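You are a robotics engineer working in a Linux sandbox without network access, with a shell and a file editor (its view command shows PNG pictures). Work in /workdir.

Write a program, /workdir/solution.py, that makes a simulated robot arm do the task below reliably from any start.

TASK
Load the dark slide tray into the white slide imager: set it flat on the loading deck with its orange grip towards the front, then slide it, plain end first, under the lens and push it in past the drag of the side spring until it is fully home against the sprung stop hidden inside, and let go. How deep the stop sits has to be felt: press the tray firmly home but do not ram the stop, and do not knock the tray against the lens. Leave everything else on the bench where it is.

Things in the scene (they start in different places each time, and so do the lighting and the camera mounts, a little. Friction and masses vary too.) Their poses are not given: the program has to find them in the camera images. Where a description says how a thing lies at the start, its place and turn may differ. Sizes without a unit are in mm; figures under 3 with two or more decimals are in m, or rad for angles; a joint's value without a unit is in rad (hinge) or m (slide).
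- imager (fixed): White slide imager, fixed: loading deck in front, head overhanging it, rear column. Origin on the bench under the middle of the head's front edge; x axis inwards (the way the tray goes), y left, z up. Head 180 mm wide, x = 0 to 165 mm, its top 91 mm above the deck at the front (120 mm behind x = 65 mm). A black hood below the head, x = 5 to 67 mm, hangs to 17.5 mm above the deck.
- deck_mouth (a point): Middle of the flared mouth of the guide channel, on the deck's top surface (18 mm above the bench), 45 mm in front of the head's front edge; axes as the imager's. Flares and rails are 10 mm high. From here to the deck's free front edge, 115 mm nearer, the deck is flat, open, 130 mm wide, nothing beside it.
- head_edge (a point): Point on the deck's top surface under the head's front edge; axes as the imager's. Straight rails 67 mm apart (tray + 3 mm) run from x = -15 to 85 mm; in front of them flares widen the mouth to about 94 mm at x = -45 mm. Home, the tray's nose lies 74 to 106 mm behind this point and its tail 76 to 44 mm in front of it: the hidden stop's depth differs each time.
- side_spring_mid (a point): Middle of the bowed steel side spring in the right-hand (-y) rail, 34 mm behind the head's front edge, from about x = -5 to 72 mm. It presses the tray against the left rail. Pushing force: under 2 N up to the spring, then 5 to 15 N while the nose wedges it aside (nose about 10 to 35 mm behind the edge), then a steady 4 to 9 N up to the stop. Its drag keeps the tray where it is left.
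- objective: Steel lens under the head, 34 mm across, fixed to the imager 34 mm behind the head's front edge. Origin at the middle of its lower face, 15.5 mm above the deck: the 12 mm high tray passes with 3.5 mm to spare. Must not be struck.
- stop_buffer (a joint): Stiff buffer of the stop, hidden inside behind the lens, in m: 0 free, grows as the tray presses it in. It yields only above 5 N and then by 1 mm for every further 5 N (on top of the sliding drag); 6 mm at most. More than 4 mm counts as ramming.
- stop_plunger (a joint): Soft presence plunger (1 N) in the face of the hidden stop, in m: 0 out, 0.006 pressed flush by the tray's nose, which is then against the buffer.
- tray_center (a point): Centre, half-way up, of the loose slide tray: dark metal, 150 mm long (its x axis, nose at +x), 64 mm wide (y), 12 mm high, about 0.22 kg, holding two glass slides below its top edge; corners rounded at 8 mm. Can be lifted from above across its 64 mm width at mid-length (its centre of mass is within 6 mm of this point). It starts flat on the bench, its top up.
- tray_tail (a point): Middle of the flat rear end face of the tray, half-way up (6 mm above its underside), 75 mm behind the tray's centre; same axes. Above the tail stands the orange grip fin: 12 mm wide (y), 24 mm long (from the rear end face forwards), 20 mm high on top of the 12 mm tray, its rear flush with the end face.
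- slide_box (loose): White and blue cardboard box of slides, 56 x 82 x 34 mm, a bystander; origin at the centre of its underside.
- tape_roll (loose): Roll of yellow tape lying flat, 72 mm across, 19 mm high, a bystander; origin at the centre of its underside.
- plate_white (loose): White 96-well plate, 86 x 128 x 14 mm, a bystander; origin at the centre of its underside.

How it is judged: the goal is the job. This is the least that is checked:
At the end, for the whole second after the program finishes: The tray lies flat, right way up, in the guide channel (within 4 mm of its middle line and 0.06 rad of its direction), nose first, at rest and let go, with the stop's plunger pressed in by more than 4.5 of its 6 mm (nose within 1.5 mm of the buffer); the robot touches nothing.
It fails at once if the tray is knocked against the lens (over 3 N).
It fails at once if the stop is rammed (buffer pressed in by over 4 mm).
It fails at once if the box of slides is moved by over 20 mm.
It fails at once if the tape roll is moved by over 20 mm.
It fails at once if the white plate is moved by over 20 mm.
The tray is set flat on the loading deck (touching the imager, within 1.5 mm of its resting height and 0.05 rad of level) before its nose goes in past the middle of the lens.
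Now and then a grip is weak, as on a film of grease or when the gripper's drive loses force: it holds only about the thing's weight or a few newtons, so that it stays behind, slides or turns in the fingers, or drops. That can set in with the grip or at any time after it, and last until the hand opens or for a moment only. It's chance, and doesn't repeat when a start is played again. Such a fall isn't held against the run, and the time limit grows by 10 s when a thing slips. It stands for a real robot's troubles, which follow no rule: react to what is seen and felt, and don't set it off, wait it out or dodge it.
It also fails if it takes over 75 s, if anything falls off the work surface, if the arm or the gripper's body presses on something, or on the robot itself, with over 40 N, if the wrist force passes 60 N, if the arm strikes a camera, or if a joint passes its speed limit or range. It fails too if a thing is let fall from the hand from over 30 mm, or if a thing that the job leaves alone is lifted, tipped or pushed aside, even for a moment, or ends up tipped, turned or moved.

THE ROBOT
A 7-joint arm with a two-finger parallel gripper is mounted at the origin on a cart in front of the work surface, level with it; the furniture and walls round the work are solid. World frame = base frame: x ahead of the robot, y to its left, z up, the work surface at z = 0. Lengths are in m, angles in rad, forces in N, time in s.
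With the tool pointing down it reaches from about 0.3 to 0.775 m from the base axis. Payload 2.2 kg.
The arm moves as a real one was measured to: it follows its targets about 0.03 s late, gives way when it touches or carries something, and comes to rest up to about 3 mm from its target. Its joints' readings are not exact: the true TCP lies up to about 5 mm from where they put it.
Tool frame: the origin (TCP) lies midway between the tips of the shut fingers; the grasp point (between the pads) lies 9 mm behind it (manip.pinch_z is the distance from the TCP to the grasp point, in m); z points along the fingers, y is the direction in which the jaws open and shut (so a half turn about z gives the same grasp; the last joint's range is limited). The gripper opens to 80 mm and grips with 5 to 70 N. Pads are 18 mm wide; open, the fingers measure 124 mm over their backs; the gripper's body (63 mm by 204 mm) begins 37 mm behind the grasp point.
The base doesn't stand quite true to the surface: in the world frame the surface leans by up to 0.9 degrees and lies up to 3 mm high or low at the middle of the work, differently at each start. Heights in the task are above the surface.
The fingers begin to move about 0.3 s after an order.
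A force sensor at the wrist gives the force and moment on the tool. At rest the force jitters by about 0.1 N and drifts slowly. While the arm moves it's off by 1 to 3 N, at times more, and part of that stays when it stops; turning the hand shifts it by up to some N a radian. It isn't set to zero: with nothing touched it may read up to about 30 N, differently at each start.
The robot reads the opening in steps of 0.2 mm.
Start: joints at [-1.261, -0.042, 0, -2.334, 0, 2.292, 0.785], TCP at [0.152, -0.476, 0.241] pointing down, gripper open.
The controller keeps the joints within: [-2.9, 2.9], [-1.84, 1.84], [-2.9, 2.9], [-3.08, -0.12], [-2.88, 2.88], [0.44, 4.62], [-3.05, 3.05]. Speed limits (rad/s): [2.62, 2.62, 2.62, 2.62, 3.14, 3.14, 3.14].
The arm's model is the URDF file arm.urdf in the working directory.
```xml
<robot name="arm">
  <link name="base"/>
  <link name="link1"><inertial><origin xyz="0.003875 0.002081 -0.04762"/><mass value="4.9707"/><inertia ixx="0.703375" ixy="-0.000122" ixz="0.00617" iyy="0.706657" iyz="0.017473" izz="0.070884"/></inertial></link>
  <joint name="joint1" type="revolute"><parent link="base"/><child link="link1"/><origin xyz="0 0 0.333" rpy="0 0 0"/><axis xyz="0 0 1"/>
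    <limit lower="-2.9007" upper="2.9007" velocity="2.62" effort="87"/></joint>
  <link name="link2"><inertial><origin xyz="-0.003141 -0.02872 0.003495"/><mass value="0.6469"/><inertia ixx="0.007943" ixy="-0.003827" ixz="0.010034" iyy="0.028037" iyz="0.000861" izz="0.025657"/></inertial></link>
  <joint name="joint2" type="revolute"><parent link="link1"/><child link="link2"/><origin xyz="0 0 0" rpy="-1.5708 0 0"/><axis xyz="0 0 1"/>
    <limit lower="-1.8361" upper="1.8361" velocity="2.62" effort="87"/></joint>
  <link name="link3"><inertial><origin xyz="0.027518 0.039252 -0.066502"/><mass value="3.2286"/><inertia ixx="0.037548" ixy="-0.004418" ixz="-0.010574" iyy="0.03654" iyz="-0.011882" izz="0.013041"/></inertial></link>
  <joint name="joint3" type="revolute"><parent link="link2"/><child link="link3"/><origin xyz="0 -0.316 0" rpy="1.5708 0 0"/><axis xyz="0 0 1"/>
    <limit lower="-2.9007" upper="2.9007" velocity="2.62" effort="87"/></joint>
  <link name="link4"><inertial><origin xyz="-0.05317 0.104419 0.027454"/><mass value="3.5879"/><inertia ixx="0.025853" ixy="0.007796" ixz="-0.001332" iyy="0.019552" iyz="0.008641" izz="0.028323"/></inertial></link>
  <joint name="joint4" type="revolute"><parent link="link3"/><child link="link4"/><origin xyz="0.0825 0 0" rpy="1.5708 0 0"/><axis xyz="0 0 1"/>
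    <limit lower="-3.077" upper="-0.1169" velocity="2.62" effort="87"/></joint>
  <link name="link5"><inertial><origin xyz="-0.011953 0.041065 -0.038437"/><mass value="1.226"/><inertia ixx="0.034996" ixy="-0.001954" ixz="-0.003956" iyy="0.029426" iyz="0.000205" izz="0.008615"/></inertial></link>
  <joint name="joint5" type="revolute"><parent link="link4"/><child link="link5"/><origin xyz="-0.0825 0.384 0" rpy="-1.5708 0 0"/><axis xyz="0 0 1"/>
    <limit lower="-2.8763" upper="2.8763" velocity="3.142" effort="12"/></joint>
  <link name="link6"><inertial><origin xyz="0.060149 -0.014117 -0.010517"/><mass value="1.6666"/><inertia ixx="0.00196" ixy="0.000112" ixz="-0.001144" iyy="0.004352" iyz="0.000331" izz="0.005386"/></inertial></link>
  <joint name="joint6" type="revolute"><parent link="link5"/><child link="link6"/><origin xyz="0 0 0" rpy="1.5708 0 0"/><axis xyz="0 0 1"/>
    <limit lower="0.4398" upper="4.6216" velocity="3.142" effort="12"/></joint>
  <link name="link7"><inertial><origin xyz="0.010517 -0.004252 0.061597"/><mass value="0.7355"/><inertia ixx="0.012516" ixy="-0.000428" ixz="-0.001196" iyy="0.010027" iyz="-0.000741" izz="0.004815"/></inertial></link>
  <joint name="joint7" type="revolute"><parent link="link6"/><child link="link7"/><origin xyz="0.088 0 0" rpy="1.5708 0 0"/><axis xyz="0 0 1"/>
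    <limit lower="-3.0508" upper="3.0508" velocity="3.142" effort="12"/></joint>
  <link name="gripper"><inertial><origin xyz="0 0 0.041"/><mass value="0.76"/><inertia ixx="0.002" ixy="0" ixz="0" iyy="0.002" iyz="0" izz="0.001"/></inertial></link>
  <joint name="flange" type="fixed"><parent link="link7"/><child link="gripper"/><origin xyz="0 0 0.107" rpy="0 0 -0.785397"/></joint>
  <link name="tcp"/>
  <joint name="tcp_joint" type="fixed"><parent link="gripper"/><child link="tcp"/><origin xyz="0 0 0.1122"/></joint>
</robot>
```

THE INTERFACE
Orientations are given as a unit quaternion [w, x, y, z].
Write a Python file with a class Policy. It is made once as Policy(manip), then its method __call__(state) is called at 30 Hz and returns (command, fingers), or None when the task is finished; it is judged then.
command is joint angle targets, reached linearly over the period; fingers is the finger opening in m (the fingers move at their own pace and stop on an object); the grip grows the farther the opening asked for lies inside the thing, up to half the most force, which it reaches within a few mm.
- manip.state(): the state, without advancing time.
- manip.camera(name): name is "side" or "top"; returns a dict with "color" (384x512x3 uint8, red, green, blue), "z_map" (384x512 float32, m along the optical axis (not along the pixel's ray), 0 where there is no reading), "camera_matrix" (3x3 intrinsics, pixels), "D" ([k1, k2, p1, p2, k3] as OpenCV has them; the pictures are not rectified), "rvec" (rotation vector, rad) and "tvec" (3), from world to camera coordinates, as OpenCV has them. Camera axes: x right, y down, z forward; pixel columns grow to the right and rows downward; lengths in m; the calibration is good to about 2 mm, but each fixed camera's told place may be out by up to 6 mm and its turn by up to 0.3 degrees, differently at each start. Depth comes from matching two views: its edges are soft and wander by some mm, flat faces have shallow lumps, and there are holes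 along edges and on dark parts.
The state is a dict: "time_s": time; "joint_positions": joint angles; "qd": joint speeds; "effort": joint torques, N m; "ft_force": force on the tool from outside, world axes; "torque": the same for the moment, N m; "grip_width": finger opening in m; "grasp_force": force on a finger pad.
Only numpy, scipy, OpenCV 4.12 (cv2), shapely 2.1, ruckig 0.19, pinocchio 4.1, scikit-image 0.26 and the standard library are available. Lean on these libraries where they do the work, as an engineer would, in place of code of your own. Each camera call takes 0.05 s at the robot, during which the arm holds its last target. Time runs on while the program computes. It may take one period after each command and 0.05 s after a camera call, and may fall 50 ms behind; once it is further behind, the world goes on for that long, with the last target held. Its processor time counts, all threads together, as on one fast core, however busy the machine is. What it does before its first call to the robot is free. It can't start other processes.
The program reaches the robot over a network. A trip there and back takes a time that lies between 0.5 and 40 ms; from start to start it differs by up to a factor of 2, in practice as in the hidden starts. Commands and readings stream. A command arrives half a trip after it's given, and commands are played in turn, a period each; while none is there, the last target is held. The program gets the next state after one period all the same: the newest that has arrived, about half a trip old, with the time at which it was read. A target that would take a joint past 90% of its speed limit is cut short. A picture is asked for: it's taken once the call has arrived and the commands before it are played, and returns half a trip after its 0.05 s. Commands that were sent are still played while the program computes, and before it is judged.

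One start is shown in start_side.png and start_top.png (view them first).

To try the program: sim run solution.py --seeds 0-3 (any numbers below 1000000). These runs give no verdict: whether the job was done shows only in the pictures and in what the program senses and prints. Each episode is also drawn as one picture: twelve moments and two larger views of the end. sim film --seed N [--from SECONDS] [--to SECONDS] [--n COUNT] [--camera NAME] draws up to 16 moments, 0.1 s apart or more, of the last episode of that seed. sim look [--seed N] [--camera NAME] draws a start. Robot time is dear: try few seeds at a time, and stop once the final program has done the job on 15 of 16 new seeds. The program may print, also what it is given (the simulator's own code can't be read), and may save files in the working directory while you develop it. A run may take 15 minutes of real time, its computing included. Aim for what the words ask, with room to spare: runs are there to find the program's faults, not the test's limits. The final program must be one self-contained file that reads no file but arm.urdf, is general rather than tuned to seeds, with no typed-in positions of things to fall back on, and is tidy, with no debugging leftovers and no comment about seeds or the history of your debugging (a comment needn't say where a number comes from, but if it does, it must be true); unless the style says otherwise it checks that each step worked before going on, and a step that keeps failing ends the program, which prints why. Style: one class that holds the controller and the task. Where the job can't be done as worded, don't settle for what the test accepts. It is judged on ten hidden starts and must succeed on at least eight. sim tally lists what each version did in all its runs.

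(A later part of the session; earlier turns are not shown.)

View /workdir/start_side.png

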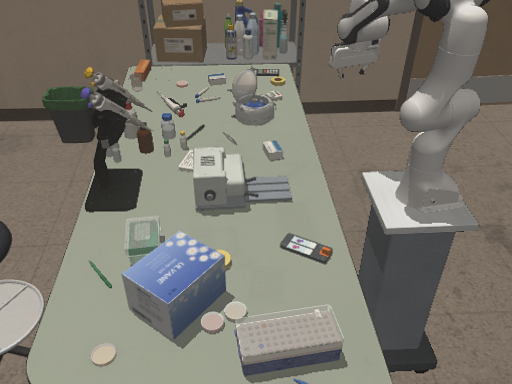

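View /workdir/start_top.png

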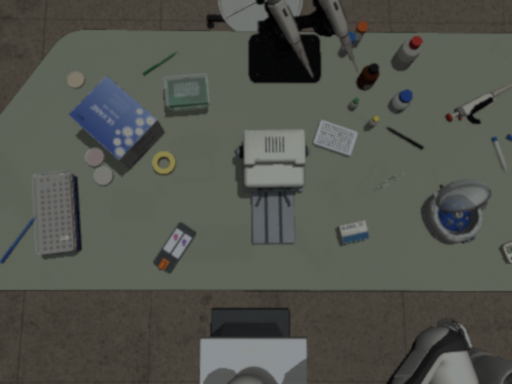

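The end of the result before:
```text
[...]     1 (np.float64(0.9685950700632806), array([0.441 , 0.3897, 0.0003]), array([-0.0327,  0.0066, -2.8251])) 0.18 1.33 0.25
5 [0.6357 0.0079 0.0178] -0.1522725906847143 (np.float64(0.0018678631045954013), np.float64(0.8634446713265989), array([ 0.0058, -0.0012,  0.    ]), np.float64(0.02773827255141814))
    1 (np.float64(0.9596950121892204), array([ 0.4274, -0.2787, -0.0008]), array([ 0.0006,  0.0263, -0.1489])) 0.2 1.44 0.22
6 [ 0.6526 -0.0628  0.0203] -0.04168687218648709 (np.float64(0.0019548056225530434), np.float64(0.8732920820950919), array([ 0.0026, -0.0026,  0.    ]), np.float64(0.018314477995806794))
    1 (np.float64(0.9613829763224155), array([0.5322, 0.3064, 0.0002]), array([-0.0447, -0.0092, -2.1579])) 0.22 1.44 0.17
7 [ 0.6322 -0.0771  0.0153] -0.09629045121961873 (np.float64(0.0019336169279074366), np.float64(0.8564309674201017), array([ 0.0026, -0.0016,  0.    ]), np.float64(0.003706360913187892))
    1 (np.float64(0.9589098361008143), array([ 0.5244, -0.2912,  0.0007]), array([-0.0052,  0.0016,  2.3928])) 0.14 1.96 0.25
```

```bash
cd /workdir; cat > wrap.txt <<'E'

import pickle as _pk, glob as _gl
_Base = Policy
class _M:
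    def __init__(s, m): s.m=m; s.shots=[]
    def camera(s, n):
        c=s.m.camera(n); s.shots.append(c); return c
    def state(s): return s.m.state()
class Policy(_Base):
    def __init__(s, manip):
        super().__init__(_M(manip)); s.log=[]; s.trays=[]
    def find_tray(s):
        t=super().find_tray(); r=np.linalg.inv(s.deck_seen)@t
        print('  t=%.1f tray in deck'%s.state['time_s'],(r[:3,3]*1e3).round(1),pin.rpy.matrixToRpy(r[:3,:3]).round(3)); return t
    def __call__(s, st):
        out=super().__call__(st)
        g=s.steps; names=[]
        while g is not None and getattr(g,'gi_frame',None) is not None:
            names.append(g.gi_code.co_name); g=g.gi_yieldfrom
        s.log.append(dict(st,names=names,goal=s.goal.copy(),tcp=s.tcp(),trim=s.trim.copy(),q=s.q.copy(),fing=s.fingers))
        if out is not None: out=s.hook(out,names)
        if out is None or len(s.log)%300==0:
            if not hasattr(s,'k'): s.k=len(_gl.glob('data/log*.pkl'))
            _pk.dump(dict(log=s.log,deck=getattr(s,'deck',None),shots=s.manip.shots),open(f'data/log{s.k}.pkl','wb'))
        if out is None:
            print('  log',s.k,'shift',(s.shift*1e3).round(1),'info',getattr(s,'info',None),getattr(s,'fin_err',None))
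        return out
    def hook(s,out,names): return out
E
cat > dev.sh <<'E'
cat solution.py wrap.txt $2 > dev.py; sim run dev.py --seeds $1
E
time sh dev.sh 0; ls pics
```

```text
seed 0: ran (36.3 s, 0.52 s of it while the program computed)
  peaks (forces smoothed over 0.04 s; joint_speed as a share of its limit): {'wrist_N': 16.4, 'joint_speed': 0.84}
  printed:
      t=0.0 tray in deck [-276.   270.3  -18. ] [0.    0.    0.744]
      t=21.8 tray in deck [-125.1   -1.6   -0. ] [ 0.     0.    -0.004]
    Tray home, nose 102 mm behind the head's edge.
      log 0 shift [-4.8  1.7  0.1] info (np.float64(0.10186007389856827), np.float64(12.916843678261845), np.float64(2.362902993128255), np.float64(14.111066535095821)) [array([-0.00084564,  0.00186129])]
seed 0 drawn, picture: /workdir/pics/film_9_0.png
1 run
film_9_0.png

real	1m44.604s
user	0m0.099s
sys	0m0.029s
```

View /workdir/pics/film_9_0.png

```bash
cd /workdir; cat > pl.py <<'E'
import pickle,sys,numpy as np,cv2
def load(k):
    d=pickle.load(open(f'data/log{k}.pkl','rb'));L=d['log'];D=d['deck'];R=D[:3,:3]
    g=lambda n:np.array([l[n] for l in L])
    return dict(t=g('time_s'),F=(g('ft_force')-g('ft_force')[:3].mean(0))@R,M=(g('torque')-g('torque')[:3].mean(0))@R,p=(g('tcp')[:,:3,3]-D[:3,3])@R*1e3,g=(g('goal')[:,:3,3]-D[:3,3])@R*1e3,trim=g('trim')@R*1e3,w=g('grip_width')*1e3,gf=g('grasp_force'),n=['/'.join(l['names'][1:]) for l in L],d=d,qd=g('qd'),q=g('joint_positions'))
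def panel(t,Y,lo,hi,title,names,W=1700,H=230):
    im=np.full((H,W,3),255,np.uint8);fx=lambda x:40+(x-t[0])/(t[-1]-t[0])*(W-50);fy=lambda y:H-10-(np.clip(y,lo,hi)-lo)/(hi-lo)*(H-20)
    for y in np.linspace(lo,hi,9): cv2.line(im,(40,int(fy(y))),(W,int(fy(y))),(220,)*3);cv2.putText(im,'%.3g'%y,(0,int(fy(y))+4),0,.4,(0,0,0))
    for x in range(int(t[0])+1,int(t[-1])+1): cv2.line(im,(int(fx(x)),0),(int(fx(x)),H),(230,)*3);cv2.putText(im,str(x),(int(fx(x)),H-2),0,.4,(0,0,0))
    for i in range(1,len(t)):
        if names[i]!=names[i-1] and title=='F': cv2.putText(im,names[i].split('/')[-1][:4],(int(fx(t[i])),12+12*(i%3)),0,.35,(90,0,90))
    for y,c in zip(np.atleast_2d(Y.T),((0,0,220),(0,160,0),(220,0,0))): cv2.polylines(im,[np.c_[fx(t),fy(y)].astype(np.int32)],False,c,1,cv2.LINE_AA)
    cv2.putText(im,title,(45,H-25),0,.6,(0,0,0));return im
if __name__=='__main__':
    a=load(sys.argv[1]);t=a['t'];m=(t>=float(sys.argv[2]))&(t<=float(sys.argv[3])) if len(sys.argv)>2 else t>-1
    n=list(np.array(a['n'])[m]);t=t[m]
    cv2.imwrite('a.png',np.vstack([panel(t,a['F'][m],-20,20,'F',n),panel(t,a['M'][m],-.8,.8,'M',n),panel(t,(a['p']-np.roll(a['g'],3,0))[m],-4,4,'err',n),panel(t,a['trim'][m],-8,8,'trim',n),panel(t,np.c_[a['w'],a['gf'],a['p'][:,2]][m],-20,100,'w gf z',n)]))
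E
python3 pl.py 0
```

View /workdir/a.png

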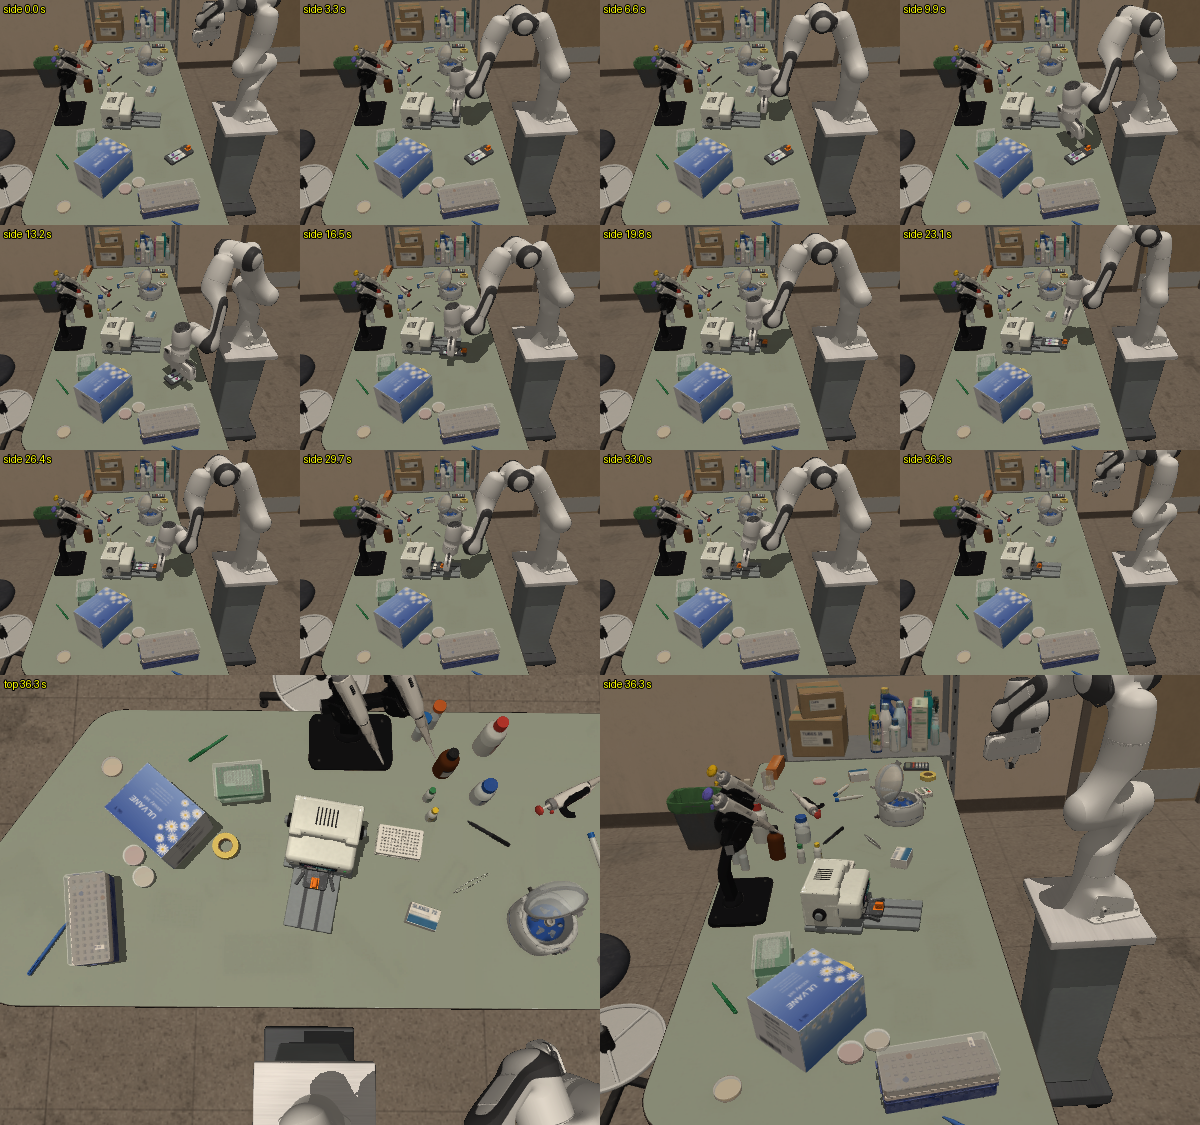

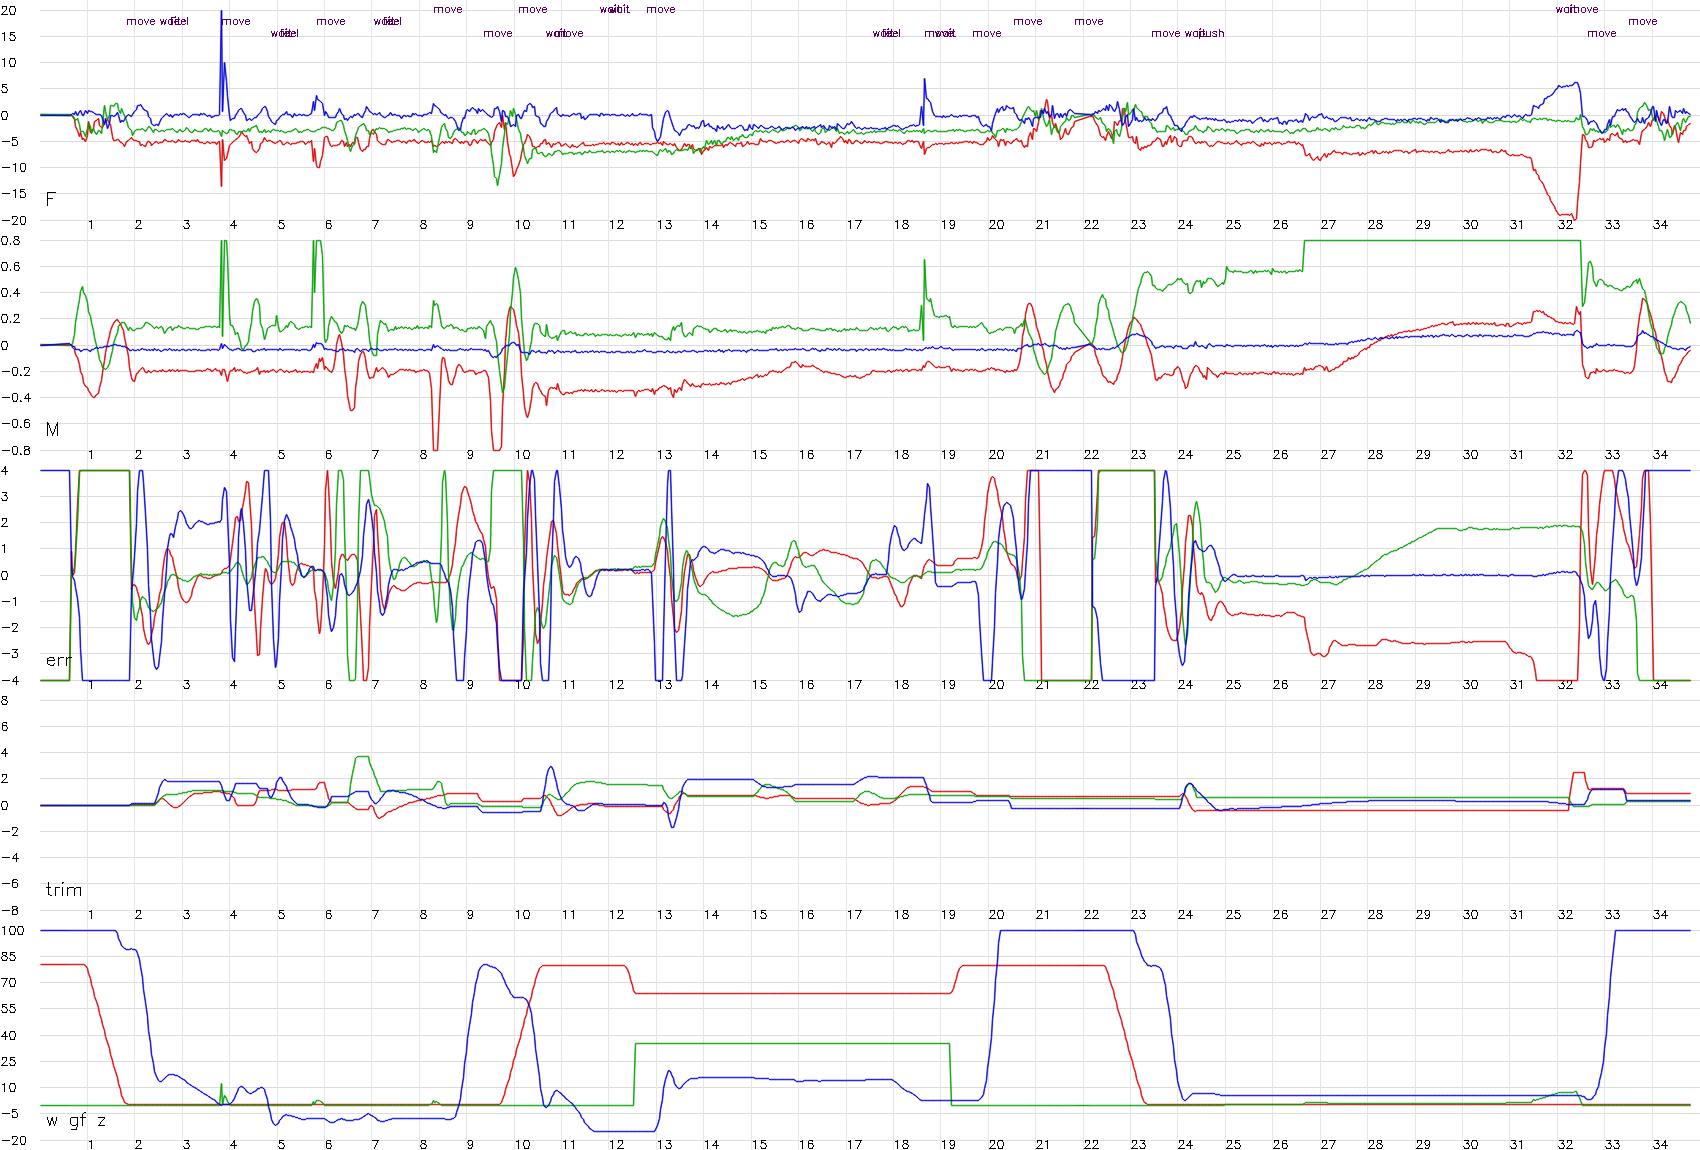

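```bash
cd /workdir; cat > push.py <<'E'
from pl import *
import sys
for k in sys.argv[1:]:
    a=load(k);i=[j for j,n in enumerate(a['n']) if n=='push_home'];F0=a['F'][i[0]-5:i[0]].mean(0);M0=a['M'][i[0]-5:i[0]].mean(0)
    for j in list(range(i[0],i[-1]+35,5)): print('%.2f nose %.1f goal %.1f y %.1f z %.1f'%(a['t'][j],a['p'][j,0]+158.9,a['g'][j,0]+158.9,a['p'][j,1],a['p'][j,2]),(a['F'][j]-F0).round(1),(a['M'][j]-M0).round(2))
E
python3 push.py 0; sim film --seed 0 --from 24 --to 33 --n 6 --camera side
```

```text
24.43 nose -62.8 goal -61.9 y 1.1 z 6.5 [-0.2 -0.3 -0.4] [ 0.01  0.04 -0.01]
24.60 nose -62.4 goal -58.6 y -1.6 z 6.5 [-0.3 -0.5 -0.2] [-0.08  0.04 -0.03]
24.77 nose -57.6 goal -52.1 y -1.9 z 6.4 [-0.8 -0.7 -0.7] [-0.04  0.04 -0.02]
24.93 nose -50.5 goal -45.4 y -1.5 z 5.4 [-0.3  0.1 -0.8] [-0.03  0.03 -0.01]
25.10 nose -44.3 goal -38.8 y -1.6 z 5.4 [-0.8 -0.4 -1.1] [-0.04  0.12 -0.01]
25.27 nose -37.6 goal -32.1 y -1.6 z 5.5 [-0.4 -1.  -0.8] [-0.04  0.12 -0.01]
25.43 nose -30.9 goal -25.4 y -1.4 z 5.5 [-0.6 -0.2 -0.7] [-0.03  0.11 -0.01]
25.60 nose -24.3 goal -18.8 y -1.1 z 5.5 [-0.2 -0.8 -1. ] [-0.03  0.1  -0.01]
25.77 nose -17.6 goal -12.1 y -0.8 z 5.5 [-0.5 -0.2 -0.1] [-0.03  0.12 -0.  ]
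25.93 nose -11.0 goal -5.4 y -0.5 z 5.5 [-0.4 -0.6 -0.6] [-0.03  0.12 -0.02]
26.10 nose -4.3 goal 1.2 y -0.2 z 5.5 [-0.4 -0.6 -0.2] [-0.03  0.12 -0.01]
26.27 nose 2.2 goal 7.1 y 0.1 z 5.4 [-0.7 -0.4 -1. ] [-0.03  0.12 -0.01]
26.43 nose 7.7 goal 12.2 y 0.4 z 5.4 [-0.4 -0.9 -0.9] [-0.05  0.12 -0.01]
26.60 nose 12.6 goal 17.2 y 0.6 z 5.5 [-1.  -0.5 -0.6] [-0.04  0.12 -0.  ]
26.77 nose 16.5 goal 22.2 y 0.7 z 5.4 [-2.5 -0.5 -0.7] [0.   0.53 0.01]
26.93 nose 21.2 goal 27.2 y 0.8 z 5.4 [-3.1  0.1  0.1] [0.02 0.64 0.01]
27.10 nose 26.1 goal 32.2 y 0.7 z 5.4 [-2.5 -0.  -0.3] [-0.01  0.62  0.  ]
27.27 nose 31.6 goal 37.2 y 0.7 z 5.4 [-2.1 -0.1 -0.3] [-0.    0.48  0.  ]
27.43 nose 36.5 goal 42.2 y 0.7 z 5.4 [-2.2 -0.1 -0.2] [0.04 0.48 0.01]
27.60 nose 41.5 goal 47.2 y 0.9 z 5.5 [-2.5  0.3 -0.3] [0.09 0.49 0.01]
27.77 nose 46.5 goal 52.2 y 1.0 z 5.4 [-2.4  0.5 -0.4] [0.1  0.5  0.03]
27.93 nose 51.5 goal 57.2 y 1.2 z 5.4 [-2.8 -0.  -0.6] [0.15 0.5  0.04]
28.10 nose 56.5 goal 62.1 y 1.4 z 5.5 [-2.   0.7 -0.4] [0.19 0.47 0.04]
28.27 nose 61.2 goal 65.7 y 1.6 z 5.5 [-2.6  0.9 -1. ] [0.22 0.46 0.05]
28.43 nose 64.4 goal 68.3 y 1.8 z 5.5 [-2.4  0.9 -0.5] [0.26 0.45 0.05]
28.60 nose 66.6 goal 70.3 y 2.0 z 5.5 [-1.9  1.1 -0.9] [0.27 0.45 0.06]
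28.77 nose 68.5 goal 72.3 y 2.1 z 5.5 [-2.2  1.  -0.6] [0.29 0.46 0.05]
28.93 nose 70.5 goal 74.3 y 2.3 z 5.5 [-2.1  1.3 -0.5] [0.29 0.45 0.06]
29.10 nose 72.5 goal 76.3 y 2.4 z 5.5 [-2.1  1.2 -0.4] [0.3  0.45 0.06]
29.27 nose 74.5 goal 78.3 y 2.6 z 5.5 [-2.   1.1 -0.6] [0.32 0.43 0.07]
29.43 nose 76.5 goal 80.3 y 2.7 z 5.5 [-2.2  1.2 -0.3] [0.33 0.44 0.07]
29.60 nose 78.5 goal 82.3 y 2.8 z 5.5 [-2.4  1.5 -0.9] [0.35 0.45 0.08]
29.77 nose 80.5 goal 84.3 y 2.8 z 5.5 [-2.1  1.7 -0.6] [0.35 0.43 0.07]
29.93 nose 82.5 goal 86.3 y 2.7 z 5.5 [-2.1  1.7 -0.5] [0.34 0.43 0.07]
30.10 nose 84.5 goal 88.3 y 2.8 z 5.5 [-2.1  1.2 -0.1] [0.34 0.42 0.08]
30.27 nose 86.5 goal 90.3 y 2.8 z 5.5 [-1.9  1.7 -0.4] [0.34 0.43 0.07]
30.43 nose 88.6 goal 92.3 y 2.7 z 5.5 [-1.8  0.9 -0.5] [0.35 0.4  0.06]
30.60 nose 90.6 goal 94.3 y 2.7 z 5.5 [-1.7  1.2 -0.2] [0.35 0.41 0.07]
30.77 nose 92.6 goal 96.3 y 2.7 z 5.5 [-2.3  1.5 -0.2] [0.33 0.42 0.07]
30.93 nose 94.5 goal 98.3 y 2.7 z 5.5 [-2.5  1.3  0.2] [0.35 0.5  0.06]
31.10 nose 96.1 goal 100.3 y 2.8 z 5.5 [-3.   1.3  0.4] [0.34 0.57 0.07]
31.27 nose 98.1 goal 102.3 y 2.8 z 5.5 [-2.8  1.6 -0.2] [0.34 0.59 0.07]
31.43 nose 100.0 goal 104.3 y 2.8 z 5.5 [-3.2  1.2  0.2] [0.36 0.65 0.07]
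31.60 nose 100.7 goal 106.3 y 2.8 z 5.5 [-6.6  1.7  1.7] [0.44 1.3  0.09]
31.77 nose 101.2 goal 108.3 y 2.8 z 5.5 [-9.7  1.9  3.5] [0.42 1.87 0.09]
31.93 nose 101.8 goal 110.3 y 2.9 z 5.6 [-12.7   1.5   4.7] [0.38 2.4  0.08]
32.10 nose 102.1 goal 110.3 y 2.9 z 5.6 [-14.1   1.3   5.6] [0.35 2.7  0.07]
32.27 nose 102.1 goal 110.1 y 2.9 z 5.6 [-14.4   1.3   6. ] [0.35 2.7  0.08]
32.43 nose 102.2 goal 95.7 y 2.8 z 5.5 [-11.9   1.8   6.6] [0.45 2.22 0.11]
32.60 nose 93.8 goal 85.3 y 1.5 z 4.0 [ 0.2 -1.2 -0.1] [-0.05 -0.05 -0.02]
32.77 nose 85.3 goal 85.3 y 0.5 z 4.9 [ 0.  -0.  -0.7] [-0.02  0.05 -0.01]
32.93 nose 88.6 goal 85.2 y 0.7 z 18.5 [ 0.2 -1.  -2.9] [-0.01  0.06 -0.  ]
picture: /workdir/pics/part_0_0.png
```

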